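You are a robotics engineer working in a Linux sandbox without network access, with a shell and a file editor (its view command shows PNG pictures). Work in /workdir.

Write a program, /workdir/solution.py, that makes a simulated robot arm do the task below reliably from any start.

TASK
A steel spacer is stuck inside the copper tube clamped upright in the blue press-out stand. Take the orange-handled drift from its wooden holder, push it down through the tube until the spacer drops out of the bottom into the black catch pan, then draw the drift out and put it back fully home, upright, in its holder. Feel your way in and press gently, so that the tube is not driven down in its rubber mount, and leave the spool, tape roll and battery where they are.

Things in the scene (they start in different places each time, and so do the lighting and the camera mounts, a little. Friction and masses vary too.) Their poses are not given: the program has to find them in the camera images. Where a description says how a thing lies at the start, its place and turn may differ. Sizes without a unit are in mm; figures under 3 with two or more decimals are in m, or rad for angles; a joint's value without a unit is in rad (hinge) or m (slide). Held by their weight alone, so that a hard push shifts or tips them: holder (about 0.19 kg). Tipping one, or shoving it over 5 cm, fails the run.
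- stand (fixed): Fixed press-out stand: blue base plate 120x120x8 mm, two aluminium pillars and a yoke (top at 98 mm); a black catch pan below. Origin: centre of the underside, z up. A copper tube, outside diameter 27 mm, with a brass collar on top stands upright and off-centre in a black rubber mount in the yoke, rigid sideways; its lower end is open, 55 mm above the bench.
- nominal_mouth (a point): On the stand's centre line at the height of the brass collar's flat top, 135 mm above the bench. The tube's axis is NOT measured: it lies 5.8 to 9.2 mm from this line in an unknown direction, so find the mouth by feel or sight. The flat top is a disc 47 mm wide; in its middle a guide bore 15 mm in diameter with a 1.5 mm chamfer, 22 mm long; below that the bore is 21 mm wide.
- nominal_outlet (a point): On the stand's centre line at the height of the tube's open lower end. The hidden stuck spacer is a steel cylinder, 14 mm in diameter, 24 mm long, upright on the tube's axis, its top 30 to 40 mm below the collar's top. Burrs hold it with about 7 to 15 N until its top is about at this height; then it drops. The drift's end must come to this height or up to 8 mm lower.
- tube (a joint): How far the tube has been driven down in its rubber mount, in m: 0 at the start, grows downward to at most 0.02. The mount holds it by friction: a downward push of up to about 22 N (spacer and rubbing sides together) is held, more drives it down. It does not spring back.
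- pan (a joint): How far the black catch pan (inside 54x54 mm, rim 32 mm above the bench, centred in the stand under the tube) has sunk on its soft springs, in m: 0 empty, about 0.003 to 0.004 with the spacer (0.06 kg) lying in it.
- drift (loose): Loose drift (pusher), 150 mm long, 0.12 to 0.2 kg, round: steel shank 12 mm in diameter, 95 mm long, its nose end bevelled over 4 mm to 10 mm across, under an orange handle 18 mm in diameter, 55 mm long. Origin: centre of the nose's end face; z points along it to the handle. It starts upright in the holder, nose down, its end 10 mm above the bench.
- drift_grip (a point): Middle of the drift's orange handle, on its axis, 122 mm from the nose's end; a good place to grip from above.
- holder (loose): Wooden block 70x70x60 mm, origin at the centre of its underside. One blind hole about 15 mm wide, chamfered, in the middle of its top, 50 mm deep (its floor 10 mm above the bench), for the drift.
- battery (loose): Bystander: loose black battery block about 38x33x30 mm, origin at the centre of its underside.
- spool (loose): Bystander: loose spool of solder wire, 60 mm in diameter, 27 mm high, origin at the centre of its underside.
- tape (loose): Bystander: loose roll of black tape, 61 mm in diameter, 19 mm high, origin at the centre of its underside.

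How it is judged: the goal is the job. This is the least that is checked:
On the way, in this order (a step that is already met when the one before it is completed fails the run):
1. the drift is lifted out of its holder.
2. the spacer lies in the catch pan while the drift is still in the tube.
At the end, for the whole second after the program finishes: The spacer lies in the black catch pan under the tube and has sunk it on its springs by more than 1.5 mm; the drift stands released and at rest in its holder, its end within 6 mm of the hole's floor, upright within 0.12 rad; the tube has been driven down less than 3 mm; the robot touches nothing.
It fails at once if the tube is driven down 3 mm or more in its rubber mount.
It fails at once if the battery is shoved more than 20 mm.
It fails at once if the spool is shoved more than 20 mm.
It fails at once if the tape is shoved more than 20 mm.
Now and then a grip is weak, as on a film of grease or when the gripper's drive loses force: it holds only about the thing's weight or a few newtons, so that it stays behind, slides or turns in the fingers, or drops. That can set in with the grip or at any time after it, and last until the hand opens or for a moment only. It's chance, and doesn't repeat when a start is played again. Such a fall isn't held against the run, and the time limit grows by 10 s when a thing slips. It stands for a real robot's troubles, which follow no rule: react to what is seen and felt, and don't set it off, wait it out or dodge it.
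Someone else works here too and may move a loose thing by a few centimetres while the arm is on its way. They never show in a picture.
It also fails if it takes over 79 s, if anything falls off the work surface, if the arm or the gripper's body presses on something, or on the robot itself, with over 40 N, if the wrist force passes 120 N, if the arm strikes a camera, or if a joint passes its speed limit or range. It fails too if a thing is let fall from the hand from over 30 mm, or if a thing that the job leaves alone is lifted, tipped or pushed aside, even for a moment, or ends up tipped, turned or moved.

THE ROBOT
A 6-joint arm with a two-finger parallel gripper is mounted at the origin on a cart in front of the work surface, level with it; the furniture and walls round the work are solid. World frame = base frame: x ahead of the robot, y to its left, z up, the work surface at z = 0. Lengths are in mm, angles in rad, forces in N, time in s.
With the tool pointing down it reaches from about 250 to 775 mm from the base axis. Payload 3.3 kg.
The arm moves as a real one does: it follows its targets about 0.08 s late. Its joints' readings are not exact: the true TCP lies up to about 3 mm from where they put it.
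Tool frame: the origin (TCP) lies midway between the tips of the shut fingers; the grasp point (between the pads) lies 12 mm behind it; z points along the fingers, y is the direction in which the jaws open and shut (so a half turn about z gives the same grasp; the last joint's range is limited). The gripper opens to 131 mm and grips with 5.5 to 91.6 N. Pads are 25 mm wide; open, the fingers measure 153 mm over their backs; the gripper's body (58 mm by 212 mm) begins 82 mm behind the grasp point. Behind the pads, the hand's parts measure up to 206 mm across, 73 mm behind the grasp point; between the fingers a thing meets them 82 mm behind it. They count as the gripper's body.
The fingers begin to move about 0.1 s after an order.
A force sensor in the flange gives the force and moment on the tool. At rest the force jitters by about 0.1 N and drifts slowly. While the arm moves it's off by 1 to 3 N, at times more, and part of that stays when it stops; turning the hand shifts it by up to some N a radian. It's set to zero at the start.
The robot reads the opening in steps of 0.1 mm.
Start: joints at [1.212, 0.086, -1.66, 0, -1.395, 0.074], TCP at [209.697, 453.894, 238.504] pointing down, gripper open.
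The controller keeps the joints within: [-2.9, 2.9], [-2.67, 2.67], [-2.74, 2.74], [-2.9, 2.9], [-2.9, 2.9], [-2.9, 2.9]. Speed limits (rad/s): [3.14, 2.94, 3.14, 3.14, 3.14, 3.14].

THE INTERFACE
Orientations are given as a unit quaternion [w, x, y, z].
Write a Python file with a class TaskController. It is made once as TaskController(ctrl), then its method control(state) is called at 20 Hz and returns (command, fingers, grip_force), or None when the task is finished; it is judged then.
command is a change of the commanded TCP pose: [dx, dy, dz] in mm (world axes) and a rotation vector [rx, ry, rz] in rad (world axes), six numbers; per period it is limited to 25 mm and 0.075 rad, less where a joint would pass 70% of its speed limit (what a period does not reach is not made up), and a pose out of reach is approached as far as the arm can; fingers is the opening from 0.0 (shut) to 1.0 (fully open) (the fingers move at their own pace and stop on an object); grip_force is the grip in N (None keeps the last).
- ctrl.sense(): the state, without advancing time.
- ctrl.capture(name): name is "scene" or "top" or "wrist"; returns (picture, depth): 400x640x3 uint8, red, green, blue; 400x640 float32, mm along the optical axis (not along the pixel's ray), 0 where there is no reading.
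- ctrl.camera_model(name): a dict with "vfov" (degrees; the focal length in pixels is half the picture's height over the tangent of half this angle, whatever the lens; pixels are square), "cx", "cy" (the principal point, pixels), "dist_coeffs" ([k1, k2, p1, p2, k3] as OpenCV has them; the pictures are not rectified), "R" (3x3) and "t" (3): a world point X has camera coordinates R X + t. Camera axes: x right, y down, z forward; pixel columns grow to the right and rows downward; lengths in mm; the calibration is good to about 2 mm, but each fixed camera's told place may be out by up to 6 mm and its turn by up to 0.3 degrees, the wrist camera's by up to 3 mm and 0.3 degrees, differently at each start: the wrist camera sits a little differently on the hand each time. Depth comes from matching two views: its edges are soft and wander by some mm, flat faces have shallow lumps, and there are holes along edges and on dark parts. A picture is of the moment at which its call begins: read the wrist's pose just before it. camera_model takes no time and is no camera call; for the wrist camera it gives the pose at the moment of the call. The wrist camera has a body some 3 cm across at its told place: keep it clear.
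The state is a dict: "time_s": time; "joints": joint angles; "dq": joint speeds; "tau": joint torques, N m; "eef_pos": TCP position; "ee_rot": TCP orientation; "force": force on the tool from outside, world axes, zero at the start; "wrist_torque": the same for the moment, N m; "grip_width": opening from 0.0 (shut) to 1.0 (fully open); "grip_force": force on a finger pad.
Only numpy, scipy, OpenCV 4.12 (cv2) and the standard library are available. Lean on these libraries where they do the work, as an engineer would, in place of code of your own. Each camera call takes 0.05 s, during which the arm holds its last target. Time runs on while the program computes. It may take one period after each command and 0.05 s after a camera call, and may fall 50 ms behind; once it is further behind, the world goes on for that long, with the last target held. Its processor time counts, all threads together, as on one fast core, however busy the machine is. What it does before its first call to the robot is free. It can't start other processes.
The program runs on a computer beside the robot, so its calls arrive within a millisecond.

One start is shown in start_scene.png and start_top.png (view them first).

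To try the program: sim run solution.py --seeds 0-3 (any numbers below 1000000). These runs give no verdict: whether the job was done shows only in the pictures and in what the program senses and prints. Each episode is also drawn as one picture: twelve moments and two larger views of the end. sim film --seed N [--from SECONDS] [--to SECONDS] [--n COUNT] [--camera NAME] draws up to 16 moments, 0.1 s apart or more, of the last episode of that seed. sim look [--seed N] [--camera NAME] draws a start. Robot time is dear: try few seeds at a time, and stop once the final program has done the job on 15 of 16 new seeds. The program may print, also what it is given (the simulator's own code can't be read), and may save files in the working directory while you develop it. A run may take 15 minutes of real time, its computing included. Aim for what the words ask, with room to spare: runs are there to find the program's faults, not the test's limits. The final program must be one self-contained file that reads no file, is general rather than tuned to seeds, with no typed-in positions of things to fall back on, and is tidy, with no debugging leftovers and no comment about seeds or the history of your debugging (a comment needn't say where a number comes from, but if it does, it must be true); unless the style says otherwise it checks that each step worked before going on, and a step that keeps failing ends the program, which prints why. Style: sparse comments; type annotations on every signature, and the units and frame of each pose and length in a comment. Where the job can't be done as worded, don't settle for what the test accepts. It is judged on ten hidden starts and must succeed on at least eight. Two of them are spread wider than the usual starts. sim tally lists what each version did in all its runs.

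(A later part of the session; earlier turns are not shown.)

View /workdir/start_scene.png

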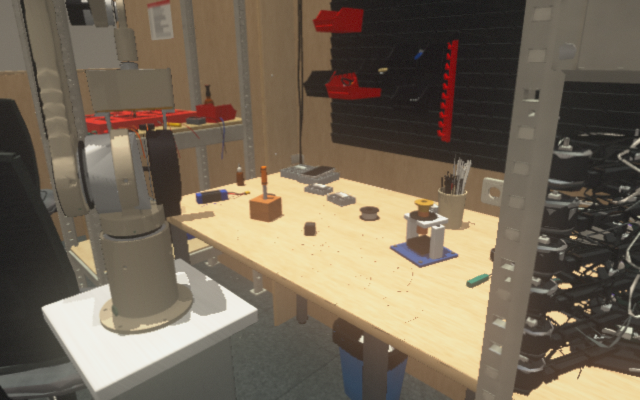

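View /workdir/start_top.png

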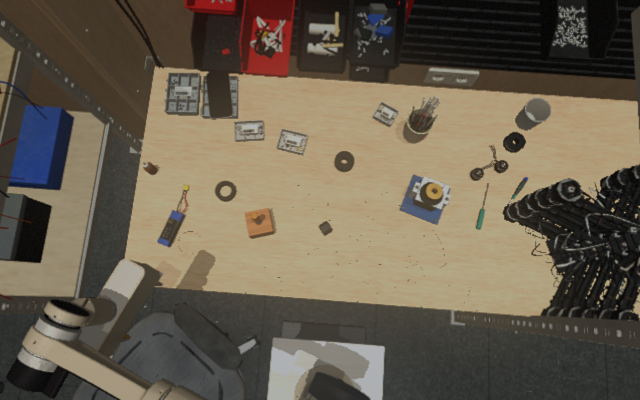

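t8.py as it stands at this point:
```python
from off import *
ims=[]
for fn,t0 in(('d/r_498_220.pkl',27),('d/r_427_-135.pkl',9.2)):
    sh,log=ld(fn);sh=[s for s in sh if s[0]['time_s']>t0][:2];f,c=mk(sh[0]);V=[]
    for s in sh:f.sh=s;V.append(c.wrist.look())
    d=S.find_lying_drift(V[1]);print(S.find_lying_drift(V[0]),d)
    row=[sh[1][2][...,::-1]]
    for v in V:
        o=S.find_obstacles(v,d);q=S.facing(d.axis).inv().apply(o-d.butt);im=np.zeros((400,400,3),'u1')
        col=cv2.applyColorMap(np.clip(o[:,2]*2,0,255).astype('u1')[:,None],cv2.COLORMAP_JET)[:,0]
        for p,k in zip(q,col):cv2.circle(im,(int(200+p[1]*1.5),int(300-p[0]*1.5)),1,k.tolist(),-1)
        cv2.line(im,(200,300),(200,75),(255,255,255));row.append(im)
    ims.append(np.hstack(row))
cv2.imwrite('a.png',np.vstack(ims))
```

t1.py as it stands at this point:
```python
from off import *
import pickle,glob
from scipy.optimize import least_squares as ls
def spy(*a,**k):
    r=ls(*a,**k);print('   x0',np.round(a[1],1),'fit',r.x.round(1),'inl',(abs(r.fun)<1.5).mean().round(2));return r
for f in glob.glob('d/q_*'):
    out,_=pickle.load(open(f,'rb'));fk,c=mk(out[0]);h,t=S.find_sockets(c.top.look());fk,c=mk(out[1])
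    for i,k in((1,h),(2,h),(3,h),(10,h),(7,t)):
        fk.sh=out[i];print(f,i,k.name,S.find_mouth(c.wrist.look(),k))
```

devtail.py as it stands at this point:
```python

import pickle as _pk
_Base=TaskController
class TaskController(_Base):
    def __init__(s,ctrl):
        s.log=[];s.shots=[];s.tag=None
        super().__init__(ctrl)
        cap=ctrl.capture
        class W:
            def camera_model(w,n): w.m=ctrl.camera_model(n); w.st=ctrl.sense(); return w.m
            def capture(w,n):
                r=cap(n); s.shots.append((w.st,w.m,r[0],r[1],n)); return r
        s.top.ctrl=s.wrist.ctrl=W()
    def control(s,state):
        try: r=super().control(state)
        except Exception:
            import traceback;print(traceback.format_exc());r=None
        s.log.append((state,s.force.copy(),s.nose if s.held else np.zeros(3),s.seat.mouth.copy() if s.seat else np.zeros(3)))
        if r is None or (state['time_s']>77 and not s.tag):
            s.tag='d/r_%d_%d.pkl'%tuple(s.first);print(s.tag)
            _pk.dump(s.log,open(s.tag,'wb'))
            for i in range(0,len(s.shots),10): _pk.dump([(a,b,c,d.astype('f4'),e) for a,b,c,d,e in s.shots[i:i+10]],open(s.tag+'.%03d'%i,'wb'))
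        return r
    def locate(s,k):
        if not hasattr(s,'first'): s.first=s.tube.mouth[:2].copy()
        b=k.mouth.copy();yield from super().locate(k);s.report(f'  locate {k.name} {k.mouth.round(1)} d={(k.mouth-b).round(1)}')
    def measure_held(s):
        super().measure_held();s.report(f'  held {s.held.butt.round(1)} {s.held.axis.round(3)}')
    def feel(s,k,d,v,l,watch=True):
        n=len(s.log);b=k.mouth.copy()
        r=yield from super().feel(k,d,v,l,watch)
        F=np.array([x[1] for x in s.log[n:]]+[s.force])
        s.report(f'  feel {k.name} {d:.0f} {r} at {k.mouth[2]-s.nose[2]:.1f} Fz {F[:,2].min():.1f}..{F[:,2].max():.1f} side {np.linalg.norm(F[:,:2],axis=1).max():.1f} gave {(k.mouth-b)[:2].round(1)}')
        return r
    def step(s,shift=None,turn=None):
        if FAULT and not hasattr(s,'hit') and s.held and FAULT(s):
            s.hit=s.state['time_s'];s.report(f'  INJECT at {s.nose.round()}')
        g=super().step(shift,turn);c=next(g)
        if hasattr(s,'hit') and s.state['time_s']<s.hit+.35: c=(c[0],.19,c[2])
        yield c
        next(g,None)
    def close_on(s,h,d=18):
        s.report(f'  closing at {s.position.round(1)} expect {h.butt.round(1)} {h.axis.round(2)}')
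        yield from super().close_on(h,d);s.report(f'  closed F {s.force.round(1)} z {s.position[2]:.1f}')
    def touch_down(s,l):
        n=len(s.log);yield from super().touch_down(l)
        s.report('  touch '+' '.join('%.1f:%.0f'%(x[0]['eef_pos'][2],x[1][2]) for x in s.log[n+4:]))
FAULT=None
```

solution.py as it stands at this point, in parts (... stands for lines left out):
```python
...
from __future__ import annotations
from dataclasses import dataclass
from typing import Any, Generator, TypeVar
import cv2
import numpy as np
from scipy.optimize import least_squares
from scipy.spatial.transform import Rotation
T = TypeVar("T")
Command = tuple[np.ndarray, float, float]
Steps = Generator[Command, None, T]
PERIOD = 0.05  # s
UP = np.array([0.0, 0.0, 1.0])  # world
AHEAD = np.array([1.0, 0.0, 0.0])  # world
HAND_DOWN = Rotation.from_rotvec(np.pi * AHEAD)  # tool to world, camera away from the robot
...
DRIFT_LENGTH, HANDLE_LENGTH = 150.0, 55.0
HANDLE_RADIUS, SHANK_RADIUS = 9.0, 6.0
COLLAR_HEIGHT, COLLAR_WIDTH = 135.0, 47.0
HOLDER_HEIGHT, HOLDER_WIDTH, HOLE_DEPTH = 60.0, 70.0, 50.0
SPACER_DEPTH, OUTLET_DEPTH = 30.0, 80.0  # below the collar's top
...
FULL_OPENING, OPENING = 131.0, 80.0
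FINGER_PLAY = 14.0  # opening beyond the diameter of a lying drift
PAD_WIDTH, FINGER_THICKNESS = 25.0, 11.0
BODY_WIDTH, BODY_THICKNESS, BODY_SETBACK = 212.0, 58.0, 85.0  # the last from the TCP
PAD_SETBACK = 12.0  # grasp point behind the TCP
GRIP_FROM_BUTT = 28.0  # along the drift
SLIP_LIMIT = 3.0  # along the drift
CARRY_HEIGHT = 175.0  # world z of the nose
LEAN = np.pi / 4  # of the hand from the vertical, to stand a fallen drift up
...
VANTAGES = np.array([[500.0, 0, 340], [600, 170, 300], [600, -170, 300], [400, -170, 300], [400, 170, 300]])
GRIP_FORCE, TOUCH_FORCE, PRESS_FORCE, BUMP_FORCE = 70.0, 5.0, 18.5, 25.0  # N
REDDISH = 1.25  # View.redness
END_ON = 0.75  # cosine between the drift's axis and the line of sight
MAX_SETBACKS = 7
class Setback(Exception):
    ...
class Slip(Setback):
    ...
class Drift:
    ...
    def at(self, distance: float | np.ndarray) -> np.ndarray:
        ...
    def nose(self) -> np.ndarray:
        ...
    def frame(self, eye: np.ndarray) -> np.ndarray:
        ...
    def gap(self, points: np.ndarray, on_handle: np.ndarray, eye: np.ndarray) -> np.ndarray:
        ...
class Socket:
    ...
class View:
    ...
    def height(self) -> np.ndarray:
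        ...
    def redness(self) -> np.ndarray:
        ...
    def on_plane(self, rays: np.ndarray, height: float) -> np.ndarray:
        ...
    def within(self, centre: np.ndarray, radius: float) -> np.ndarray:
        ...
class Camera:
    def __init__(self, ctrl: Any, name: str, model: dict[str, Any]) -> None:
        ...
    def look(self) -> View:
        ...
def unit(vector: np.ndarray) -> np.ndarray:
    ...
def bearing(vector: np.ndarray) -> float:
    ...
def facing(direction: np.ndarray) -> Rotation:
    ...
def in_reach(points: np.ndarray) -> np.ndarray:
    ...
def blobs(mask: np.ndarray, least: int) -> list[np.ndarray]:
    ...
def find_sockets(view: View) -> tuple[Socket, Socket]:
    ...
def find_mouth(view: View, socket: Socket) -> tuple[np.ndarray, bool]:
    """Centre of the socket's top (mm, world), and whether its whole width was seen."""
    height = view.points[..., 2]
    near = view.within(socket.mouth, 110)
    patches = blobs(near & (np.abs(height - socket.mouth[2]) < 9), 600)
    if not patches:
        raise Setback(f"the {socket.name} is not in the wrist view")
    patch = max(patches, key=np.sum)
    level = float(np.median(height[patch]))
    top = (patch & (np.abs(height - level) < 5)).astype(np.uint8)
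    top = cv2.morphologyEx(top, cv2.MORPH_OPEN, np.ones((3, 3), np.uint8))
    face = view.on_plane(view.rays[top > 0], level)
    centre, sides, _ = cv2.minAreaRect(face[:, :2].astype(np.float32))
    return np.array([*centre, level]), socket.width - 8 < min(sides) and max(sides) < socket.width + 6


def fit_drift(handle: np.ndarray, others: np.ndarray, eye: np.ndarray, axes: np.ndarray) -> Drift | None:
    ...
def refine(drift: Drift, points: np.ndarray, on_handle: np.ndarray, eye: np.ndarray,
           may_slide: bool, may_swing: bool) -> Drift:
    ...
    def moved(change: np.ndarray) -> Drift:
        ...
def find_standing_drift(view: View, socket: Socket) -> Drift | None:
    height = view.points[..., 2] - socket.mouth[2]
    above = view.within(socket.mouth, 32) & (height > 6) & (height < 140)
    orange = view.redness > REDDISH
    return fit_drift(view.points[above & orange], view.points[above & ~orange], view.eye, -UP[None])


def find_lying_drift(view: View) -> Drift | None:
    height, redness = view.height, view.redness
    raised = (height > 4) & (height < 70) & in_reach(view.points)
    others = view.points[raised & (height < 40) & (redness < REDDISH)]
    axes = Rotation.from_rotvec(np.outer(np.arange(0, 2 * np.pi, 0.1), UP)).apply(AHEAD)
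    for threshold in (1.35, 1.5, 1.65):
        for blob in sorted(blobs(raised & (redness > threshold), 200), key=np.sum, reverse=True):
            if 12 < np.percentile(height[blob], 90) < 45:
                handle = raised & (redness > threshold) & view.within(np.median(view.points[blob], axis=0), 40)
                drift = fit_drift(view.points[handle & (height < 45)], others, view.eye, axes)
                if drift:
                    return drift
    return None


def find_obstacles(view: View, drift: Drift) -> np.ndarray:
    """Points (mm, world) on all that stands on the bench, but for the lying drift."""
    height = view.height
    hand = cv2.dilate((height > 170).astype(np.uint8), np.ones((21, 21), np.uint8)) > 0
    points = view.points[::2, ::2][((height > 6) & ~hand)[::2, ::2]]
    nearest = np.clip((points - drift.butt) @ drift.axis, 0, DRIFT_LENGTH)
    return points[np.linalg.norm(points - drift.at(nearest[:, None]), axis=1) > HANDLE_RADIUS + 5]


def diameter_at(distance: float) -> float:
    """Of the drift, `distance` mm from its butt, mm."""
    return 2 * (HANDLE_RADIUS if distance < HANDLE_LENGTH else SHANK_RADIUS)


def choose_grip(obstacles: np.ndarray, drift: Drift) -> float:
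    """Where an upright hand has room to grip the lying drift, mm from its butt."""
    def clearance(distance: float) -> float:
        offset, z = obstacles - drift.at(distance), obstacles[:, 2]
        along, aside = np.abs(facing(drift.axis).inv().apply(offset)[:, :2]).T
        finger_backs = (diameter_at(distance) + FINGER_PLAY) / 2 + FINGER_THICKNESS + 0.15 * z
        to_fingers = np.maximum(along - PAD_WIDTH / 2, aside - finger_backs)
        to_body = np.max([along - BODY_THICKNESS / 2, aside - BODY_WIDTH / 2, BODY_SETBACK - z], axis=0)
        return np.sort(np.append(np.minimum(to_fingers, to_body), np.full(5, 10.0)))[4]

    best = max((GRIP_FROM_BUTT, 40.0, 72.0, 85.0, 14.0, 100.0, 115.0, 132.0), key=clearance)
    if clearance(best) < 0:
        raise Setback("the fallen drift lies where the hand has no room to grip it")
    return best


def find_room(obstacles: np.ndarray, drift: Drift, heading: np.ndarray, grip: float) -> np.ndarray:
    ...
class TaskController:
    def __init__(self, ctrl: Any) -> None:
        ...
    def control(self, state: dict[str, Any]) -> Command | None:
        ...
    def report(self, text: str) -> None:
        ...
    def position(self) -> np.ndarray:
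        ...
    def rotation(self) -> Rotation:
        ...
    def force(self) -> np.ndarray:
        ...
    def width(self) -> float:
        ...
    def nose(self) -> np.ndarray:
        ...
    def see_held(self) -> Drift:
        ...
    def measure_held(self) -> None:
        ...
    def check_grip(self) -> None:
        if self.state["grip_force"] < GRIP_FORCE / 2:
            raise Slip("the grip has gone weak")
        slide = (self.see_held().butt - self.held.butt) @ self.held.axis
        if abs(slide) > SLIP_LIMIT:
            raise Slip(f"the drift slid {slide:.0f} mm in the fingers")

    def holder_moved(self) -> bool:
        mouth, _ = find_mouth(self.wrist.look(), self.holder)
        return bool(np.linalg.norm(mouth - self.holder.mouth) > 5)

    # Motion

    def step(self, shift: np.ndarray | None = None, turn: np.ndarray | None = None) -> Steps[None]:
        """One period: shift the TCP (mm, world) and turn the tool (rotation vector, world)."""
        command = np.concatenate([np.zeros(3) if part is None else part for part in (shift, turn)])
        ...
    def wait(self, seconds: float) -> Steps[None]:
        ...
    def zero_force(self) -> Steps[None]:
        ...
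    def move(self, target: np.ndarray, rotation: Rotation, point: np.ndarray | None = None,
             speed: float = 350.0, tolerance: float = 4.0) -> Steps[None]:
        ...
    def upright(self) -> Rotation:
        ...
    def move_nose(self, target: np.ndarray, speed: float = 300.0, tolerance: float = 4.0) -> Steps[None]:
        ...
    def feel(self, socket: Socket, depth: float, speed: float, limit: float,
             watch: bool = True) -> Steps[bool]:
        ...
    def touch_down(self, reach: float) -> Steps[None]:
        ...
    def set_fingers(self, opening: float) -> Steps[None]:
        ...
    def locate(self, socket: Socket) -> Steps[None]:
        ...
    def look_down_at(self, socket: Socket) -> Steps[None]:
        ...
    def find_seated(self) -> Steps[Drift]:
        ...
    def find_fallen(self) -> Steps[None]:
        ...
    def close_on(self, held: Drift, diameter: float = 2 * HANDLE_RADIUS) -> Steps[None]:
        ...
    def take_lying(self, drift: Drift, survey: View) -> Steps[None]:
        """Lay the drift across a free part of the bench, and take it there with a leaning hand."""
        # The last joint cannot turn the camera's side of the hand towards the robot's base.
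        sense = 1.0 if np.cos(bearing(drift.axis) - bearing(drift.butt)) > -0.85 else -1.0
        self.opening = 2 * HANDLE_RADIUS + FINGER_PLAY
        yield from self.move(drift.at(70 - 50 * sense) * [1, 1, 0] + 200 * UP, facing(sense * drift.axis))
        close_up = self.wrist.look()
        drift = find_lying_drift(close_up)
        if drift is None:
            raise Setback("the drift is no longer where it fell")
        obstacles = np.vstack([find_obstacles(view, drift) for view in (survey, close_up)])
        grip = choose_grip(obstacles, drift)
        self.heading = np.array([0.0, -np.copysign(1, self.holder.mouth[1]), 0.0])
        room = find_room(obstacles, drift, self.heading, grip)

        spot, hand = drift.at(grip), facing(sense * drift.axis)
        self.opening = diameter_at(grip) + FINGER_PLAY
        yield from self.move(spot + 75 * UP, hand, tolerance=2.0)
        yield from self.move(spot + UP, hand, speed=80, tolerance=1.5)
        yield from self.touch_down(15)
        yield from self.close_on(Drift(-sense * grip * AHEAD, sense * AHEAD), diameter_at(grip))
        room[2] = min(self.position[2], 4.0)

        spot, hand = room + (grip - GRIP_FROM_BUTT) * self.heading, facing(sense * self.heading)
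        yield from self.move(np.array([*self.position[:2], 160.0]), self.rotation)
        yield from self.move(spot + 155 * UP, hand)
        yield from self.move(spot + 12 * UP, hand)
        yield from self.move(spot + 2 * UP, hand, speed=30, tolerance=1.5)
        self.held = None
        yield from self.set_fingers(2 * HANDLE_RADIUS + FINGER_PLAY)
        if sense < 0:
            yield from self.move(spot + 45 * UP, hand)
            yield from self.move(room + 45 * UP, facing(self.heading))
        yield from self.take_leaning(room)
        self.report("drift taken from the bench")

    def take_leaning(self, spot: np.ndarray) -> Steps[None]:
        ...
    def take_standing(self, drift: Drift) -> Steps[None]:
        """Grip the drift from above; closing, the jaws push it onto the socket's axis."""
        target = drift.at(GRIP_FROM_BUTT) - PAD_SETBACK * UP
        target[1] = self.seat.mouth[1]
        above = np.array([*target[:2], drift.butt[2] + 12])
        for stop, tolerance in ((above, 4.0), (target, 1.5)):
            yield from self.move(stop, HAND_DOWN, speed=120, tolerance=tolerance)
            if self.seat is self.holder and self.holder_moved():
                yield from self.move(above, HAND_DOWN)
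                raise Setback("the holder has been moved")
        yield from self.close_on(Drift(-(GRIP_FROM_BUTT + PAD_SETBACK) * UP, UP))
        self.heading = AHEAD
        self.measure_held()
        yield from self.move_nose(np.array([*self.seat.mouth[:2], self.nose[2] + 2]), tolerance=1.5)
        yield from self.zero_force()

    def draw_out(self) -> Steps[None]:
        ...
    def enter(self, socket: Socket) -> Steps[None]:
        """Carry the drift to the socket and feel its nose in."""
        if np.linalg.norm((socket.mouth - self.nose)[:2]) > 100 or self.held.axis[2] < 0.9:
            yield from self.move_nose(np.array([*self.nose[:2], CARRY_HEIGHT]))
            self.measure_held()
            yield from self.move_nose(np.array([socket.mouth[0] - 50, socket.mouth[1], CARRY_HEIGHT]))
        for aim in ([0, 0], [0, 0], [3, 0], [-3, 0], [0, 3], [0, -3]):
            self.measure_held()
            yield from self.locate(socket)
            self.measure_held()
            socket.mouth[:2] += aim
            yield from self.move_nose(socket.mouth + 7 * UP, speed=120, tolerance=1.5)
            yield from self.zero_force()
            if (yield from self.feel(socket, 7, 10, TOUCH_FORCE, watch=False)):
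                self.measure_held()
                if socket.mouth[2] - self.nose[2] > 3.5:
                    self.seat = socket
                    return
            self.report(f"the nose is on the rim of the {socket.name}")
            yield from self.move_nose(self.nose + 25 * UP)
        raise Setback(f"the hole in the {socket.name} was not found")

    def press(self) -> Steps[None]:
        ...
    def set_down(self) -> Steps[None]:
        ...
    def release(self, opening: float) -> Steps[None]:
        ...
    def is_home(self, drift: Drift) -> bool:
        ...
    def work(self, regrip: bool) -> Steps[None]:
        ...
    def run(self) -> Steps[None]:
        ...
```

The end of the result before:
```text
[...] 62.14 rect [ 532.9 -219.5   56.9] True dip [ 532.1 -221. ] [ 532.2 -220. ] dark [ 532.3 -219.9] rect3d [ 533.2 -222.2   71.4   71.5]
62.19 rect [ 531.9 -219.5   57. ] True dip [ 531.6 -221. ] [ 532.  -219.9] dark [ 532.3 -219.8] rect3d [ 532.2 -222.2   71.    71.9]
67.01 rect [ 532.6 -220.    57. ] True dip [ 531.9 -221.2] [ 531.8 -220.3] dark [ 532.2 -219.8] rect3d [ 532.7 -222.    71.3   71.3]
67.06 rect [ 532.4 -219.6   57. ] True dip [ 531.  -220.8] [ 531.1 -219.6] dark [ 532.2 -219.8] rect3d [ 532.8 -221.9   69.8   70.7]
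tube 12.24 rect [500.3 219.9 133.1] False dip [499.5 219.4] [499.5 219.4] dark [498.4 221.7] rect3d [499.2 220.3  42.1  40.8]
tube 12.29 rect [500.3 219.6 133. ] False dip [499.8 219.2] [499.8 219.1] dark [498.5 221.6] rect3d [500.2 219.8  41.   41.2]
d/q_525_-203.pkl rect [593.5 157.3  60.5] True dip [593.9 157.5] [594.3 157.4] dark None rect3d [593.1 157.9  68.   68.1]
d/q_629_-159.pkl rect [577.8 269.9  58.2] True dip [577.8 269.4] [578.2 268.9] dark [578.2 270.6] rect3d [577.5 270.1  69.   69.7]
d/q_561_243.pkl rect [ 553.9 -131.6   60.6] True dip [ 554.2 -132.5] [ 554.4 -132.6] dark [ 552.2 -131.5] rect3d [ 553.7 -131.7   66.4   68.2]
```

```bash
cd /workdir; python3 - <<'E'
s=open('solution.py').read()
def rep(a,b,n=1):
    global s
    assert s.count(a)==n,a
    s=s.replace(a,b)
def cut(a,b,new):
    global s
    i=s.index(a);j=s.index(b,i) if b else len(s)
    s=s[:i]+new+s[j:]
cut('def find_lying_drift','def find_obstacles','''def find_lying_drift(view: View) -> Drift | None:
    height, redness = view.height, view.redness
    raised = (height > 4) & (height < 70) & in_reach(view.points)
    steel = view.points[raised & (redness < REDDISH) & (view.tint[..., 2] > 0.3)]
    for threshold in (1.35, 1.5, 1.65):
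        orange = raised & (redness > threshold)
        for blob in sorted(blobs(orange, 200), key=np.sum, reverse=True):
            if 12 < np.percentile(height[blob], 90) < 50:
                handle = orange & (height < 50) & view.within(np.median(view.points[blob], axis=0), 35)
                drift = trace_shank(view.points[handle], steel, view.eye)
                if drift:
                    return drift
    return None


def trace_shank(handle: np.ndarray, steel: np.ndarray, eye: np.ndarray) -> Drift | None:
    """The lying drift, from points on its handle and on all that may be its shank (mm, world)."""
    centre = np.median(handle, axis=0)
    steel = steel[np.linalg.norm(steel - centre, axis=1) < DRIFT_LENGTH]

    def on_shank(direction: np.ndarray) -> np.ndarray:
        along, aside, _ = facing(direction).inv().apply(steel - centre).T
        return (along > 35) & (along < 115) & (np.abs(aside) < SHANK_RADIUS)

    if len(steel) < 150:
        return None
    direction = max(Rotation.from_rotvec(np.outer(np.arange(0, 2 * np.pi, 0.04), UP)).apply(AHEAD),
                    key=lambda candidate: on_shank(candidate).sum())
    shank = steel[on_shank(direction)]
    if len(shank) < 150 or np.ptp(shank @ direction) < 60:
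        return None
    inward = 0.5 * unit(centre - eye)  # from the blurred surface to the axis, per mm of radius
    core = np.vstack([handle + HANDLE_RADIUS * inward, shank + SHANK_RADIUS * inward])
    axis, point = cv2.fitLine(core.astype(np.float32), cv2.DIST_HUBER, 0, 0.01, 0.01).reshape(2, 3).astype(float)
    axis *= np.sign(axis @ direction)
    middle = np.percentile((core[:len(handle)] - point) @ axis, [5, 95]).mean()
    return Drift(point + (middle - HANDLE_LENGTH / 2) * axis, axis)


''')
rep('''    top = (patch & (np.abs(height - level) < 5)).astype(np.uint8)''','''    top = (patch & (np.abs(height - level) < 3)).astype(np.uint8)''')
rep('''    face = view.on_plane(view.rays[top > 0], level)
    centre, sides, _ = cv2.minAreaRect(face[:, :2].astype(np.float32))
''','''    centre, sides, _ = cv2.minAreaRect(view.points[top > 0][:, :2].astype(np.float32))
''')
rep("socket.width - 8 < min(sides)","socket.width - 10 < min(sides)")
rep('''        for aim in ([0, 0], [0, 0], [3, 0], [-3, 0], [0, 3], [0, -3]):
''','''        aside = np.cross(UP, self.heading)
        for aim in (np.zeros(3), -self.heading, self.heading, aside, -aside):
''')
rep("socket.mouth[:2] += aim","socket.mouth += 2.5 * aim")
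rep("yield from self.touch_down(15)","yield from self.touch_down(diameter_at(grip) / 2 + 6)")
rep("        room[2] = min(self.position[2], 4.0)\n","        room[2] = min(self.position[2], 4.0)\n")
open('solution.py','w').write(s)
E
sed -i 's/    row=\[sh/    ob=np.vstack([S.find_obstacles(v,d) for v in V]);import time;t=time.time();g=S.choose_grip(ob,d);print(g,S.find_room(ob,d,np.array([0,1. if t0>20 else -1,0]),g),time.time()-t)\n    row=[sh/' t8.py; python3 t8.py; sed -i '/^def test/,$!b' t1.py; python3 t1.py
```

```text
Drift(butt=array([ 474.10140154, -228.30389812,   10.23282854]), axis=array([ 0.06662171,  0.99721789, -0.03343593])) Drift(butt=array([ 476.99919163, -226.90864049,   12.57535744]), axis=array([ 0.07029675,  0.99648839, -0.0454891 ]))
85.0 [550. -90.   0.] 0.010403871536254883
Drift(butt=array([360.73213869, -47.92174859,  28.62233913]), axis=array([ 0.90939134, -0.37712193, -0.17546074])) Drift(butt=array([382.95893767, -88.68927   ,  20.57734465]), axis=array([0.20223124, 0.96971905, 0.13692182]))
d/q_525_-203.pkl 1 holder (array([593.14660645, 158.89588928,  60.51522827]), True)
d/q_525_-203.pkl 2 holder (array([593.58276367, 158.46662903,  60.71226501]), True)
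d/q_525_-203.pkl 3 holder (array([594.05670166, 157.4437561 ,  60.6350708 ]), True)
d/q_525_-203.pkl 10 holder (array([593.09594727, 157.68017578,  60.45672607]), True)
d/q_525_-203.pkl 7 tube (array([ 518.06085205, -204.72212219,  135.16236877]), True)
d/q_629_-159.pkl 1 holder (array([577.31060791, 269.79437256,  57.98654175]), True)
d/q_629_-159.pkl 2 holder (array([577.43560791, 269.33166504,  58.30252075]), True)
d/q_629_-159.pkl 3 holder (array([577.81231689, 269.75460815,  58.51309967]), True)
d/q_629_-159.pkl 10 holder (array([577.34246826, 269.99639893,  58.1620636 ]), True)
d/q_629_-159.pkl 7 tube (array([ 620.73223877, -162.81420898,  132.98733521]), True)
d/q_561_243.pkl 1 holder (array([ 551.6217041 , -131.82328796,   60.58676147]), True)
d/q_561_243.pkl 2 holder (array([ 552.98669434, -131.69662476,   60.56930542]), True)
d/q_561_243.pkl 3 holder (array([ 553.60571289, -132.80686951,   60.54040527]), True)
d/q_561_243.pkl 10 holder (array([ 553.87921143, -131.52856445,   60.58447266]), True)
d/q_561_243.pkl 7 tube (array([564.85015869, 238.3873291 , 135.3180542 ]), True)
Traceback (most recent call last):
  File "/workdir/t8.py", line 7, in <module>
    ob=np.vstack([S.find_obstacles(v,d) for v in V]);import time;t=time.time();g=S.choose_grip(ob,d);print(g,S.find_room(ob,d,np.array([0,1. if t0>20 else -1,0]),g),time.time()-t)
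                                                                                 ~~~~~~~~~~~~~^^^^^^
  File "/workdir/solution.py", line 330, in choose_grip
    raise Setback("the fallen drift lies where the hand has no room to grip it")
solution.Setback: the fallen drift lies where the hand has no room to grip it
```

```bash
cd /workdir; python3 - <<'E'
s=open('solution.py').read()
def rep(a,b,n=1):
    global s
    assert s.count(a)==n,a
    s=s.replace(a,b)
rep("(redness < REDDISH) & (view.tint[..., 2] > 0.3)]","(redness > 0.7) & (redness < REDDISH) & (view.tint[..., 2] > 0.3)]")
rep("def on_shank(direction: np.ndarray)","def in_lane(direction: np.ndarray, half_width: float)")
rep("(np.abs(aside) < SHANK_RADIUS)","(np.abs(aside) < half_width)")
rep("key=lambda candidate: on_shank(candidate).sum())","key=lambda way: 2 * in_lane(way, SHANK_RADIUS).sum() - in_lane(way, 2.5 * SHANK_RADIUS).sum())")
rep("steel[on_shank(direction)]","steel[in_lane(direction, SHANK_RADIUS)]")
rep("inward = 0.5 * unit(centre - eye)  # from the blurred surface to the axis","inward = 0.85 * unit(centre - eye)  # from the surface seen to the axis")
rep("np.linalg.norm(points - drift.at(nearest[:, None]), axis=1) > HANDLE_RADIUS + 5]","np.linalg.norm((points - drift.at(nearest[:, None]))[:, :2], axis=1) > HANDLE_RADIUS + 5]")
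rep('''        to_fingers = np.maximum(along - PAD_WIDTH / 2, aside - finger_backs)
''','''        below_tips = -offset[:, 2] - HANDLE_RADIUS
        to_fingers = np.max([along - PAD_WIDTH / 2, aside - finger_backs, below_tips], axis=0)
''')
open('solution.py','w').write(s)
E
python3 t8.py
(cat solution.py devtail.py; echo 'FAULT=None') > dev.py; sim run dev.py --seeds 7-12 | grep -v -e ' held ' -e ' clos' -e 'drawn'
```

```text
Drift(butt=array([ 473.55291293, -229.29256805,    7.14558625]), axis=array([ 0.06814921,  0.9974044 , -0.02324211])) Drift(butt=array([ 476.79044093, -227.40171863,    9.30612665]), axis=array([ 0.07092586,  0.99687147, -0.03488235]))
85.0 [550. -90.   0.] 0.009875774383544922
None Drift(butt=array([382.50012464, -89.14142579,  17.30837781]), axis=array([0.20341232, 0.96799237, 0.14701754]))
85.0 [490.  75.   0.] 0.022997617721557617
seed 7: ran (35.32 s, 0.17 s of it while the program computed)
  peaks (forces smoothed over 0.04 s; joint_speed as a share of its limit): {'wrist_N': 8.06, 'joint_speed': 0.31}
  printed:
      2.6 s    locate holder [439.  -49.3  61.8] d=[-4.4 -2.4  1.8]
      6.8 s    feel holder 12 True at 12.2 Fz -1.3..1.5 side 1.0 gave [0. 0.]
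      7.3 s    feel holder -4 True at -3.7 Fz -0.7..1.0 side 1.3 gave [0. 0.]
     10.7 s    locate tube [469.9 280.8 136.6] d=[-3.4 -0.8  1.6]
     13.8 s    feel tube 7 True at 6.6 Fz -0.2..0.9 side 0.7 gave [0. 0.]
     14.9 s    feel tube 26 True at 25.7 Fz -0.3..0.9 side 0.7 gave [0. 0.]
     19.6 s    feel tube 84 True at 83.6 Fz -0.2..5.0 side 1.1 gave [0. 0.]
     20.2 s  the nose is past the outlet and free: the spacer is out
     22.0 s    feel tube 12 True at 12.3 Fz -1.2..0.4 side 1.8 gave [-0.  0.]
     22.6 s    feel tube -4 True at -3.7 Fz -0.8..1.0 side 0.9 gave [0. 0.]
     26.2 s    locate holder [439.1 -49.7  61.5] d=[ 0.1 -0.5 -0.2]
     29.1 s    feel holder 7 True at 6.6 Fz -0.4..0.8 side 0.9 gave [0. 0.]
     30.7 s    feel holder 45 True at 44.8 Fz -0.4..1.2 side 1.1 gave [0. 0.]
     31.6 s    feel holder 53 False at 50.9 Fz -0.0..9.0 side 0.8 gave [0. 0.]
     33.7 s    locate holder [438.8 -49.9  61.9] d=[-0.3 -0.2  0.3]
     33.7 s  done: the drift is home
    d/r_473_281.pkl
seed 8: ran (34.38 s, 0.13 s of it while the program computed)
  peaks (forces smoothed over 0.04 s; joint_speed as a share of its limit): {'wrist_N': 6.44, 'joint_speed': 0.21}
  printed:
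      2.2 s    locate holder [635.2 242.1  58.5] d=[ 4.   6.  -1.5]
      6.3 s    feel holder 12 True at 12.4 Fz -1.6..0.5 side 1.4 gave [0. 0.]
      6.9 s    feel holder -4 True at -4.0 Fz -1.2..1.0 side 0.9 gave [0. 0.]
     10.2 s    locate tube [636.3 -76.2 133.2] d=[-1.2  2.3 -1.8]
     13.2 s    feel tube 7 True at 7.0 Fz -0.2..0.8 side 0.9 gave [0. 0.]
     14.3 s    feel tube 26 True at 26.1 Fz -0.1..1.2 side 1.5 gave [0. 0.]
     19.1 s    feel tube 84 True at 83.7 Fz -0.3..4.4 side 0.9 gave [0. 0.]
     19.7 s  the nose is past the outlet and free: the spacer is out
     21.5 s    feel tube 12 True at 12.4 Fz -0.9..0.7 side 1.6 gave [0. 0.]
     22.0 s    feel tube -4 True at -3.7 Fz -1.0..0.9 side 0.7 gave [0. 0.]
     25.5 s    locate holder [635.3 241.8  58.3] d=[ 0.2 -0.3 -0.2]
     28.5 s    feel holder 7 True at 7.0 Fz -0.2..0.9 side 1.0 gave [0. 0.]
     30.0 s    feel holder 45 True at 44.7 Fz -0.2..1.4 side 1.1 gave [0. 0.]
     30.8 s    feel holder 53 False at 48.9 Fz -0.1..4.6 side 0.6 gave [0. 0.]
     32.8 s    locate holder [635.5 242.1  58.5] d=[0.2 0.3 0.2]
     32.8 s  done: the drift is home
    d/r_637_-78.pkl
seed 9: ran (38.87 s, 0.22 s of it while the program computed)
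  peaks (forces smoothed over 0.04 s; joint_speed as a share of its limit): {'wrist_N': 5.44, 'joint_speed': 0.33}
  printed:
      3.5 s    locate holder [ 496.7 -249.9   62.2] d=[-5.6 -9.3  2.2]
      7.6 s    feel holder 12 True at 12.1 Fz -1.1..0.5 side 0.8 gave [0. 0.]
      8.2 s    feel holder -4 True at -3.9 Fz -1.5..0.6 side 0.8 gave [0. 0.]
     12.5 s    locate tube [590.9 264.9 137.2] d=[-8.5 -3.3  2.2]
     16.2 s    feel tube 7 True at 6.7 Fz -0.8..0.5 side 0.7 gave [0. 0.]
     17.3 s    feel tube 26 True at 25.7 Fz -0.8..0.4 side 0.8 gave [0. 0.]
     22.1 s    feel tube 84 True at 83.9 Fz -0.4..4.1 side 0.9 gave [0. 0.]
     22.7 s  the nose is past the outlet and free: the spacer is out
     24.5 s    feel tube 12 True at 12.4 Fz -1.3..0.3 side 1.9 gave [0. 0.]
     25.1 s    feel tube -4 True at -3.7 Fz -1.5..0.0 side 0.9 gave [0. 0.]
     29.6 s    locate holder [ 496.5 -248.8   62.2] d=[-0.2  1.1  0. ]
     32.5 s    feel holder 7 True at 6.7 Fz -0.6..0.5 side 0.8 gave [0. 0.]
     34.1 s    feel holder 45 True at 44.6 Fz -0.8..0.9 side 1.0 gave [0. 0.]
     35.1 s    feel holder 53 False at 51.2 Fz -0.6..6.7 side 0.8 gave [0. 0.]
     37.2 s    locate holder [ 496.5 -248.4   62.3] d=[-0.   0.4  0.1]
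     37.2 s  done: the drift is home
    d/r_599_268.pkl
seed 10: ran (36.25 s, 0.2 s of it while the program computed)
  peaks (forces smoothed over 0.04 s; joint_speed as a share of its limit): {'wrist_N': 5.81, 'joint_speed': 0.22}
  printed:
      2.1 s    locate holder [582.  214.6  58.5] d=[ 1.   1.1 -1.5]
      6.3 s    feel holder 12 True at 12.0 Fz -1.0..0.5 side 1.0 gave [0. 0.]
      6.8 s    feel holder -4 True at -4.0 Fz -1.0..0.8 side 1.0 gave [0. 0.]
     10.9 s    locate tube [ 560.7 -271.5  133.5] d=[-2.7 -2.9 -1.5]
     14.0 s    feel tube 7 True at 7.1 Fz -0.3..0.4 side 0.5 gave [0. 0.]
     15.2 s    feel tube 26 True at 26.1 Fz -0.7..0.7 side 1.0 gave [0. 0.]
     19.9 s    feel tube 84 True at 83.7 Fz -0.3..4.1 side 2.2 gave [-0.  0.]
     20.5 s  the nose is past the outlet and free: the spacer is out
     22.3 s    feel tube 12 True at 12.3 Fz -2.3..0.3 side 1.9 gave [0. 0.]
     22.9 s    feel tube -4 True at -3.7 Fz -1.8..0.3 side 0.8 gave [0. 0.]
     27.2 s    locate holder [580.9 214.   58.3] d=[-1.1 -0.5 -0.2]
     30.1 s    feel holder 7 True at 7.1 Fz -0.9..0.6 side 0.7 gave [0. 0.]
     31.7 s    feel holder 45 True at 44.7 Fz -0.6..0.4 side 1.0 gave [0. 0.]
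     32.6 s    feel holder 53 False at 50.1 Fz -0.5..6.2 side 1.3 gave [0. 0.]
     34.7 s    locate holder [581.1 214.6  58.5] d=[0.2 0.6 0.2]
     34.7 s  done: the drift is home
    d/r_563_-268.pkl
seed 11: ran (35.69 s, 0.19 s of it while the program computed)
  peaks (forces smoothed over 0.04 s; joint_speed as a share of its limit): {'wrist_N': 5.62, 'joint_speed': 0.25}
  printed:
      1.4 s    locate holder [437.7 296.1  56.7] d=[ 6.3  2.7 -3.3]
      5.6 s    feel holder 12 True at 12.4 Fz -1.1..0.8 side 1.7 gave [0. 0.]
      6.2 s    feel holder -4 True at -3.9 Fz -1.0..0.7 side 1.0 gave [0. 0.]
     10.6 s    locate tube [ 400.9 -233.   131.5] d=[ 1.9 -0.1 -3.5]
     13.5 s    feel tube 7 True at 6.8 Fz -0.6..0.4 side 0.8 gave [0. 0.]
     14.6 s    feel tube 26 True at 25.8 Fz -0.5..0.5 side 1.2 gave [0. 0.]
     19.3 s    feel tube 84 True at 83.7 Fz -0.2..4.6 side 2.7 gave [-0.1  0.2]
     19.9 s  the nose is past the outlet and free: the spacer is out
     21.7 s    feel tube 12 True at 12.3 Fz -1.6..0.6 side 3.1 gave [-0.2  0.3]
     22.3 s    feel tube -4 True at -3.6 Fz -1.1..0.6 side 0.7 gave [0. 0.]
     26.8 s    locate holder [437.  295.1  56.6] d=[-0.7 -1.  -0.2]
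     29.7 s    feel holder 7 True at 6.8 Fz -0.4..0.6 side 0.9 gave [0. 0.]
     31.3 s    feel holder 45 True at 44.6 Fz -0.7..0.7 side 0.9 gave [0. 0.]
     32.0 s    feel holder 53 False at 48.9 Fz -0.3..7.6 side 0.7 gave [0. 0.]
     34.1 s    locate holder [437.2 295.8  56.8] d=[0.1 0.7 0.3]
     34.1 s  done: the drift is home
    d/r_398_-232.pkl
seed 12: ran (33.87 s, 0.12 s of it while the program computed)
  peaks (forces smoothed over 0.04 s; joint_speed as a share of its limit): {'wrist_N': 9.1, 'joint_speed': 0.32}
  printed:
      2.8 s    locate holder [434.3 -99.5  61.4] d=[ 4.  -7.1  1.4]
      7.0 s    feel holder 12 True at 12.1 Fz -1.6..1.1 side 1.2 gave [0. 0.]
      7.6 s    feel holder -4 True at -3.8 Fz -1.0..1.3 side 1.0 gave [0. 0.]
     10.1 s    locate tube [483.9  56.5 136.3] d=[-2.  -4.4  1.3]
     13.2 s    feel tube 7 True at 7.0 Fz -0.7..0.9 side 3.0 gave [-0.   0.1]
     14.3 s    feel tube 26 True at 25.8 Fz -0.1..1.4 side 3.4 gave [-0.   0.6]
     19.1 s    feel tube 84 True at 83.6 Fz -0.3..4.1 side 3.7 gave [-0.3  0.8]
     19.7 s  the nose is past the outlet and free: the spacer is out
     21.5 s    feel tube 12 True at 12.3 Fz -1.4..0.7 side 3.5 gave [0.1 0. ]
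     22.0 s    feel tube -4 True at -3.6 Fz -0.8..0.3 side 0.9 gave [0. 0.]
     24.9 s    locate holder [433.5 -99.2  61.3] d=[-0.8  0.3 -0.1]
     27.8 s    feel holder 7 True at 6.7 Fz -0.5..0.7 side 0.8 gave [0. 0.]
     29.4 s    feel holder 45 True at 44.8 Fz -0.3..0.8 side 1.2 gave [0. 0.]
     30.3 s    feel holder 53 False at 50.0 Fz -0.3..8.7 side 0.9 gave [0. 0.]
     32.3 s    locate holder [433.1 -99.   61.5] d=[-0.4  0.1  0.2]
     32.3 s  done: the drift is home
    d/r_485_60.pkl
6 run
```

```bash
cd /workdir; python3 - <<'E'
s=open('solution.py').read()
def rep(a,b,n=1):
    global s
    assert s.count(a)==n,a
    s=s.replace(a,b)
rep('''        if np.linalg.norm((socket.mouth - self.nose)[:2]) > 100 or self.held.axis[2] < 0.9:
            yield from self.move_nose(np.array([*self.nose[:2], CARRY_HEIGHT]))
            self.measure_held()
            yield from self.move_nose(np.array([socket.mouth[0] - 50, socket.mouth[1], CARRY_HEIGHT]))
''','''        yield from self.move_nose(np.array([*self.nose[:2], CARRY_HEIGHT]))
        self.measure_held()
        yield from self.move_nose(np.array([socket.mouth[0] - 50, socket.mouth[1], CARRY_HEIGHT]))
''')
rep('''                if socket.mouth[2] - self.nose[2] > 3.5:
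''','''                if socket.mouth[2] - self.nose[2] > 3.5 and not self.has_moved(socket, 20):
''')
rep('''    def holder_moved(self) -> bool:
        mouth, _ = find_mouth(self.wrist.look(), self.holder)
        return bool(np.linalg.norm(mouth - self.holder.mouth) > 5)
''','''    def has_moved(self, socket: Socket, limit: float) -> bool:
        """Whether the socket is now over `limit` mm from its place; only the holder is loose."""
        if socket is not self.holder:
            return False
        mouth, _ = find_mouth(self.wrist.look(), socket)
        return bool(np.linalg.norm(mouth - socket.mouth) > limit)
''')
rep("self.seat is self.holder and self.holder_moved()","self.has_moved(self.seat, 5)")
rep('''f"the nose is on the rim of the {socket.name}")
            yield from self.move_nose(self.nose + 25 * UP)''','''f"the nose missed the hole in the {socket.name}")
            yield from self.move_nose(self.nose + 30 * UP)''')
open('solution.py','w').write(s)
t=open('devtail.py').read()
t=t.replace("        if hasattr(s,'hit') and s.state['time_s']<s.hit+.35: c=(c[0],.19,c[2])","""        if hasattr(s,'hit') and s.opening>0: s.over=True
        if hasattr(s,'hit') and GREASE and not hasattr(s,'over'): c=(c[0],18.1/131,c[2])
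        elif hasattr(s,'hit') and s.state['time_s']<s.hit+.35: c=(c[0],.19,c[2])""")
t=t.replace("    def control(s,state):\n","    def check_grip(s):\n        if GREASE: s.state=dict(s.state,grip_force=70.)\n        super().check_grip()\n    def control(s,state):\n")+"GREASE=False\n"
open('devtail.py','w').write(t)
E
rm d/r_*
(cat solution.py devtail.py; echo 'GREASE=True;FAULT=lambda s: s.seat is s.tube and not s.pressed and s.nose[2]<92') > dev.py; sim run dev.py --seeds 13 | grep -v -e 'drawn'
(cat solution.py devtail.py; echo 'GREASE=True;FAULT=lambda s: s.seat is s.tube and s.pressed and s.nose[2]>54') > dev.py; sim run dev.py --seeds 14 | grep -v -e 'drawn' | tail -32
(cat solution.py devtail.py; echo 'FAULT=lambda s: not s.seat and abs(s.nose[1]-s.holder.mouth[1])>40') > dev.py; sim run dev.py --seeds 15 | grep -v -e ' held ' -e drawn
```

```text
seed 13: ran (43.2 s, 0.15 s of it while the program computed)
  peaks (forces smoothed over 0.04 s; joint_speed as a share of its limit): {'wrist_N': 6.27, 'joint_speed': 0.31}
  printed:
      3.5 s    locate holder [ 540.2 -236.4   60.1] d=[ 2.  -8.3  0.1]
      5.3 s    closing at [ 540.8 -235.4  120.9] expect [ -0.  -0. -40.] [0. 0. 1.]
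      5.9 s    closed F [1.2 2.2 1.1] z 120.9
      6.0 s    held [ -0.9   2.  -39.5] [-0.009 -0.015  1.   ]
      7.8 s    feel holder 12 True at 12.0 Fz -1.3..1.1 side 1.6 gave [0. 0.]
      8.3 s    feel holder -4 True at -3.9 Fz -0.7..0.9 side 1.1 gave [0. 0.]
      9.3 s    held [ -1.1   1.4 -39.5] [-0.006 -0.002  1.   ]
     11.8 s    held [ -0.9   1.3 -39.6] [-0.009 -0.005  1.   ]
     12.2 s    locate tube [536.7 187.4 134.7] d=[-6.  -5.8 -0.3]
     12.4 s    held [ -1.1   1.6 -39.6] [-0.007 -0.003  1.   ]
     15.1 s    feel tube 7 True at 7.2 Fz -1.0..0.2 side 1.0 gave [0. 0.]
     15.2 s    held [ -1.1   1.7 -39.6] [-0.006 -0.002  1.   ]
     16.2 s    feel tube 26 True at 26.0 Fz -0.7..0.6 side 1.1 gave [0. 0.]
     17.6 s    INJECT at [536. 187.  92.]
     17.9 s  the drift slid -3 mm in the fingers
     18.1 s    held [ -1.2   2.1 -43.6] [-0.002 -0.012  1.   ]
     22.2 s    closing at [536.3 187.5 201.3] expect [ -0.  -0. -40.] [0. 0. 1.]
     22.8 s    closed F [0.3 1.3 2.3] z 200.4
     22.9 s    held [  0.6   1.9 -39.6] [-0.003 -0.016  1.   ]
     27.2 s    feel tube 84 True at 83.9 Fz -0.6..5.8 side 4.1 gave [-0.8  2.1]
     27.8 s  the nose is past the outlet and free: the spacer is out
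     29.6 s    feel tube 12 True at 12.4 Fz -1.5..0.8 side 3.7 gave [ 0.4 -1.2]
     30.1 s    feel tube -4 True at -3.7 Fz -1.1..1.2 side 2.5 gave [ 0.  -0.1]
     30.9 s    held [  0.4   1.3 -39.7] [-0.003 -0.001  1.   ]
     33.3 s    held [  0.3   1.4 -39.6] [-0.001  0.004  1.   ]
     34.1 s    locate holder [ 541.7 -237.9   60.1] d=[ 1.5 -1.6  0. ]
     34.4 s    held [  0.3   1.5 -39.7] [-0.003  0.001  1.   ]
     37.1 s    feel holder 7 True at 7.0 Fz -1.0..0.3 side 0.9 gave [0. 0.]
     37.2 s    held [  0.4   1.2 -39.6] [-0.001 -0.003  1.   ]
     37.4 s    held [  0.4   1.7 -39.6] [-0.001 -0.004  1.   ]
     38.7 s    feel holder 45 True at 44.6 Fz -0.9..0.8 side 0.9 gave [0. 0.]
     39.5 s    feel holder 53 False at 49.7 Fz -0.3..6.4 side 0.9 gave [0. 0.]
     41.6 s    locate holder [ 541.6 -237.6   60.2] d=[-0.1  0.4  0.1]
     41.6 s  done: the drift is home
    d/r_542_193.pkl
1 run
      7.5 s    feel holder 12 True at 12.0 Fz -2.5..0.4 side 1.0 gave [0. 0.]
      8.0 s    feel holder -4 True at -4.0 Fz -1.4..0.8 side 0.9 gave [0. 0.]
      9.0 s    held [  0.5   1.3 -39.6] [-0.005 -0.013  1.   ]
     10.9 s    held [  0.5   1.4 -39.6] [-0.009 -0.01   1.   ]
     11.3 s    locate tube [485.9  96.  134.2] d=[-2.7 -8.3 -0.8]
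     11.6 s    held [  0.6   1.4 -39.6] [-0.012 -0.014  1.   ]
     14.3 s    feel tube 7 True at 6.8 Fz -0.4..0.5 side 0.7 gave [0. 0.]
     14.4 s    held [  0.7   1.1 -39.6] [-0.014 -0.009  1.   ]
     15.4 s    feel tube 26 True at 25.9 Fz -0.5..0.8 side 0.9 gave [0. 0.]
     20.1 s    feel tube 84 True at 83.7 Fz -0.1..5.3 side 1.3 gave [0. 0.]
     20.7 s  the nose is past the outlet and free: the spacer is out
     21.1 s    INJECT at [484.  95.  55.]
     21.7 s  the drift slid 52 mm in the fingers
     21.8 s    held [-1.7  0.7 17.4] [-0.014 -0.009  1.   ]
     26.1 s    closing at [485.4  96.1 146.4] expect [ -0.  -0. -40.] [0. 0. 1.]
     26.6 s    closed F [-0.  -0.1  2.2] z 146.4
     26.7 s    held [  0.8   1.2 -41.1] [0. 0. 1.]
     29.3 s    feel tube 12 True at 12.2 Fz -1.1..1.0 side 1.6 gave [0. 0.]
     29.9 s    feel tube -4 True at -3.6 Fz -0.8..0.6 side 0.9 gave [0. 0.]
     30.6 s    held [  0.9   1.3 -41.2] [-0.01  -0.006  1.   ]
     32.2 s    held [  1.    1.2 -41.1] [-0.009 -0.013  1.   ]
     33.0 s    locate holder [ 657.6 -122.5   60.1] d=[ 1.6  0.1 -0. ]
     33.3 s    held [  1.    1.4 -41.1] [-0.01  -0.009  1.   ]
     36.2 s    feel holder 7 True at 6.9 Fz -0.3..0.8 side 0.8 gave [0. 0.]
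     36.3 s    held [  1.    1.2 -41. ] [-0.007 -0.011  1.   ]
     36.5 s    held [  0.9   1.2 -41.1] [-0.009 -0.008  1.   ]
     37.8 s    feel holder 45 True at 44.6 Fz -0.3..1.0 side 0.8 gave [0. 0.]
     38.6 s    feel holder 53 False at 50.0 Fz -0.1..6.0 side 0.8 gave [0. 0.]
     40.7 s    locate holder [ 657.9 -122.3   60.2] d=[0.4 0.2 0.2]
     40.7 s  done: the drift is home
    d/r_488_104.pkl
1 run
seed 15: stopped at 79.00 s: out of time (79.0 s, 0.45 s of it while the program computed)
  peaks (forces smoothed over 0.04 s; joint_speed as a share of its limit): {'wrist_N': 32.02, 'joint_speed': 0.7}
  printed:
      2.5 s    locate holder [481.   26.2  59.3] d=[-0.2  0.3 -0.7]
      4.3 s    closing at [481.   25.9 120.4] expect [ -0.  -0. -40.] [0. 0. 1.]
      4.9 s    closed F [ 0.8 -0.6  1.5] z 120.4
      6.5 s    feel holder 12 True at 12.3 Fz -1.5..0.9 side 1.1 gave [0. 0.]
      7.1 s    feel holder -4 True at -3.8 Fz -0.8..1.2 side 0.9 gave [0. 0.]
      8.6 s    INJECT at [488. -16. 174.]
      9.2 s  the drift left the fingers
     23.4 s    touch 9.8:0 9.8:0 9.8:-0 9.7:0 9.6:0 9.1:-0 8.6:-0 8.0:-0 7.5:-0 7.0:-1 6.6:-1 6.2:-0 5.7:0 5.3:-0 4.9:-0 4.5:-0 4.1:-0 3.7:-0 3.3:0 2.9:0 2.5:-0 2.1:0 1.7:0 1.3:0 0.9:-0 0.5:-0 0.1:-0 -0.3:-0 -0.7:0 -0.8:27 -0.9:32 -0.9:32 -0.9:32 -0.9:32 -0.8:25 -0.8:17 -0.8:11 -0.7:6 -0.7:1
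     23.4 s    closing at [ 287.6 -139.    -0.6] expect [-28.  -0.  -0.] [1. 0. 0.]
     23.7 s    closed F [-0.4  0.2 -1.7] z 1.2
     33.7 s    touch 15.2:-0 15.3:-0 15.4:-0 15.5:0 15.6:0 15.6:-0 15.5:-0 15.2:-1 14.8:-0 14.3:-0 13.7:0 13.0:-0 12.3:-0 11.8:-0 11.3:0 10.8:1 10.3:0 9.9:0 9.5:0 9.1:0 8.7:0 8.3:0 7.9:4 7.8:6 7.9:6 7.9:6 7.9:6 7.9:6 7.9:6 7.9:4 8.1:1 8.5:0
     33.7 s    closing at [ 400.8 -113.6    8.9] expect [-25.9  -0.  -26.2] [0.71 0.   0.71]
     34.0 s    closed F [-0.1 -0.2 -1.3] z 10.7
     35.1 s  drift taken from the bench
     39.8 s    locate holder [489.1  26.   61.3] d=[ 8.  -0.2  2. ]
     42.9 s    feel holder 7 True at 6.8 Fz -0.1..0.5 side 0.9 gave [0. 0.]
     44.5 s    feel holder 45 True at 44.7 Fz -0.5..1.1 side 1.0 gave [0. 0.]
     45.4 s    feel holder 53 False at 49.7 Fz -0.4..6.3 side 0.5 gave [0. 0.]
     48.9 s    locate holder [481.8  28.1  59.4] d=[-7.3  2.1 -1.8]
     50.7 s    closing at [481.5  28.2 120. ] expect [ -0.  -0. -40.] [0. 0. 1.]
     51.3 s    closed F [1.8 1.  5. ] z 119.9
     53.3 s    feel holder 12 True at 12.4 Fz -1.2..0.5 side 1.0 gave [0. 0.]
     53.9 s    feel holder -4 True at -3.8 Fz -1.5..0.8 side 1.4 gave [0. 0.]
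     56.5 s    locate tube [ 566.2 -153.   134.3] d=[ 1.3 -1.5 -0.7]
     59.4 s    feel tube 7 True at 6.6 Fz -0.7..0.0 side 0.7 gave [0. 0.]
     60.5 s    feel tube 26 True at 26.0 Fz -0.7..0.6 side 1.3 gave [0. 0.]
     65.3 s    feel tube 84 True at 83.7 Fz -0.8..4.3 side 4.0 gave [ 0.  -0.9]
     65.9 s  the nose is past the outlet and free: the spacer is out
     67.7 s    feel tube 12 True at 12.3 Fz -3.0..0.9 side 7.8 gave [ 0.2 -1.7]
     68.2 s    feel tube -4 True at -3.7 Fz -1.2..0.0 side 0.9 gave [0. 0.]
     71.2 s    locate holder [483.1  27.4  59. ] d=[ 1.2 -0.7 -0.5]
     74.2 s    feel holder 7 True at 6.7 Fz -0.5..0.5 side 0.9 gave [0. 0.]
     75.8 s    feel holder 45 True at 44.6 Fz -0.7..1.0 side 1.5 gave [0. 0.]
     76.5 s    feel holder 53 False at 48.7 Fz -0.5..8.5 side 0.5 gave [0. 0.]
    d/r_564_-151.pkl
     78.7 s    locate holder [482.5  27.7  59.3] d=[-0.6  0.4  0.3]
     78.7 s  done: the drift is home
    d/r_564_-151.pkl
1 run
```

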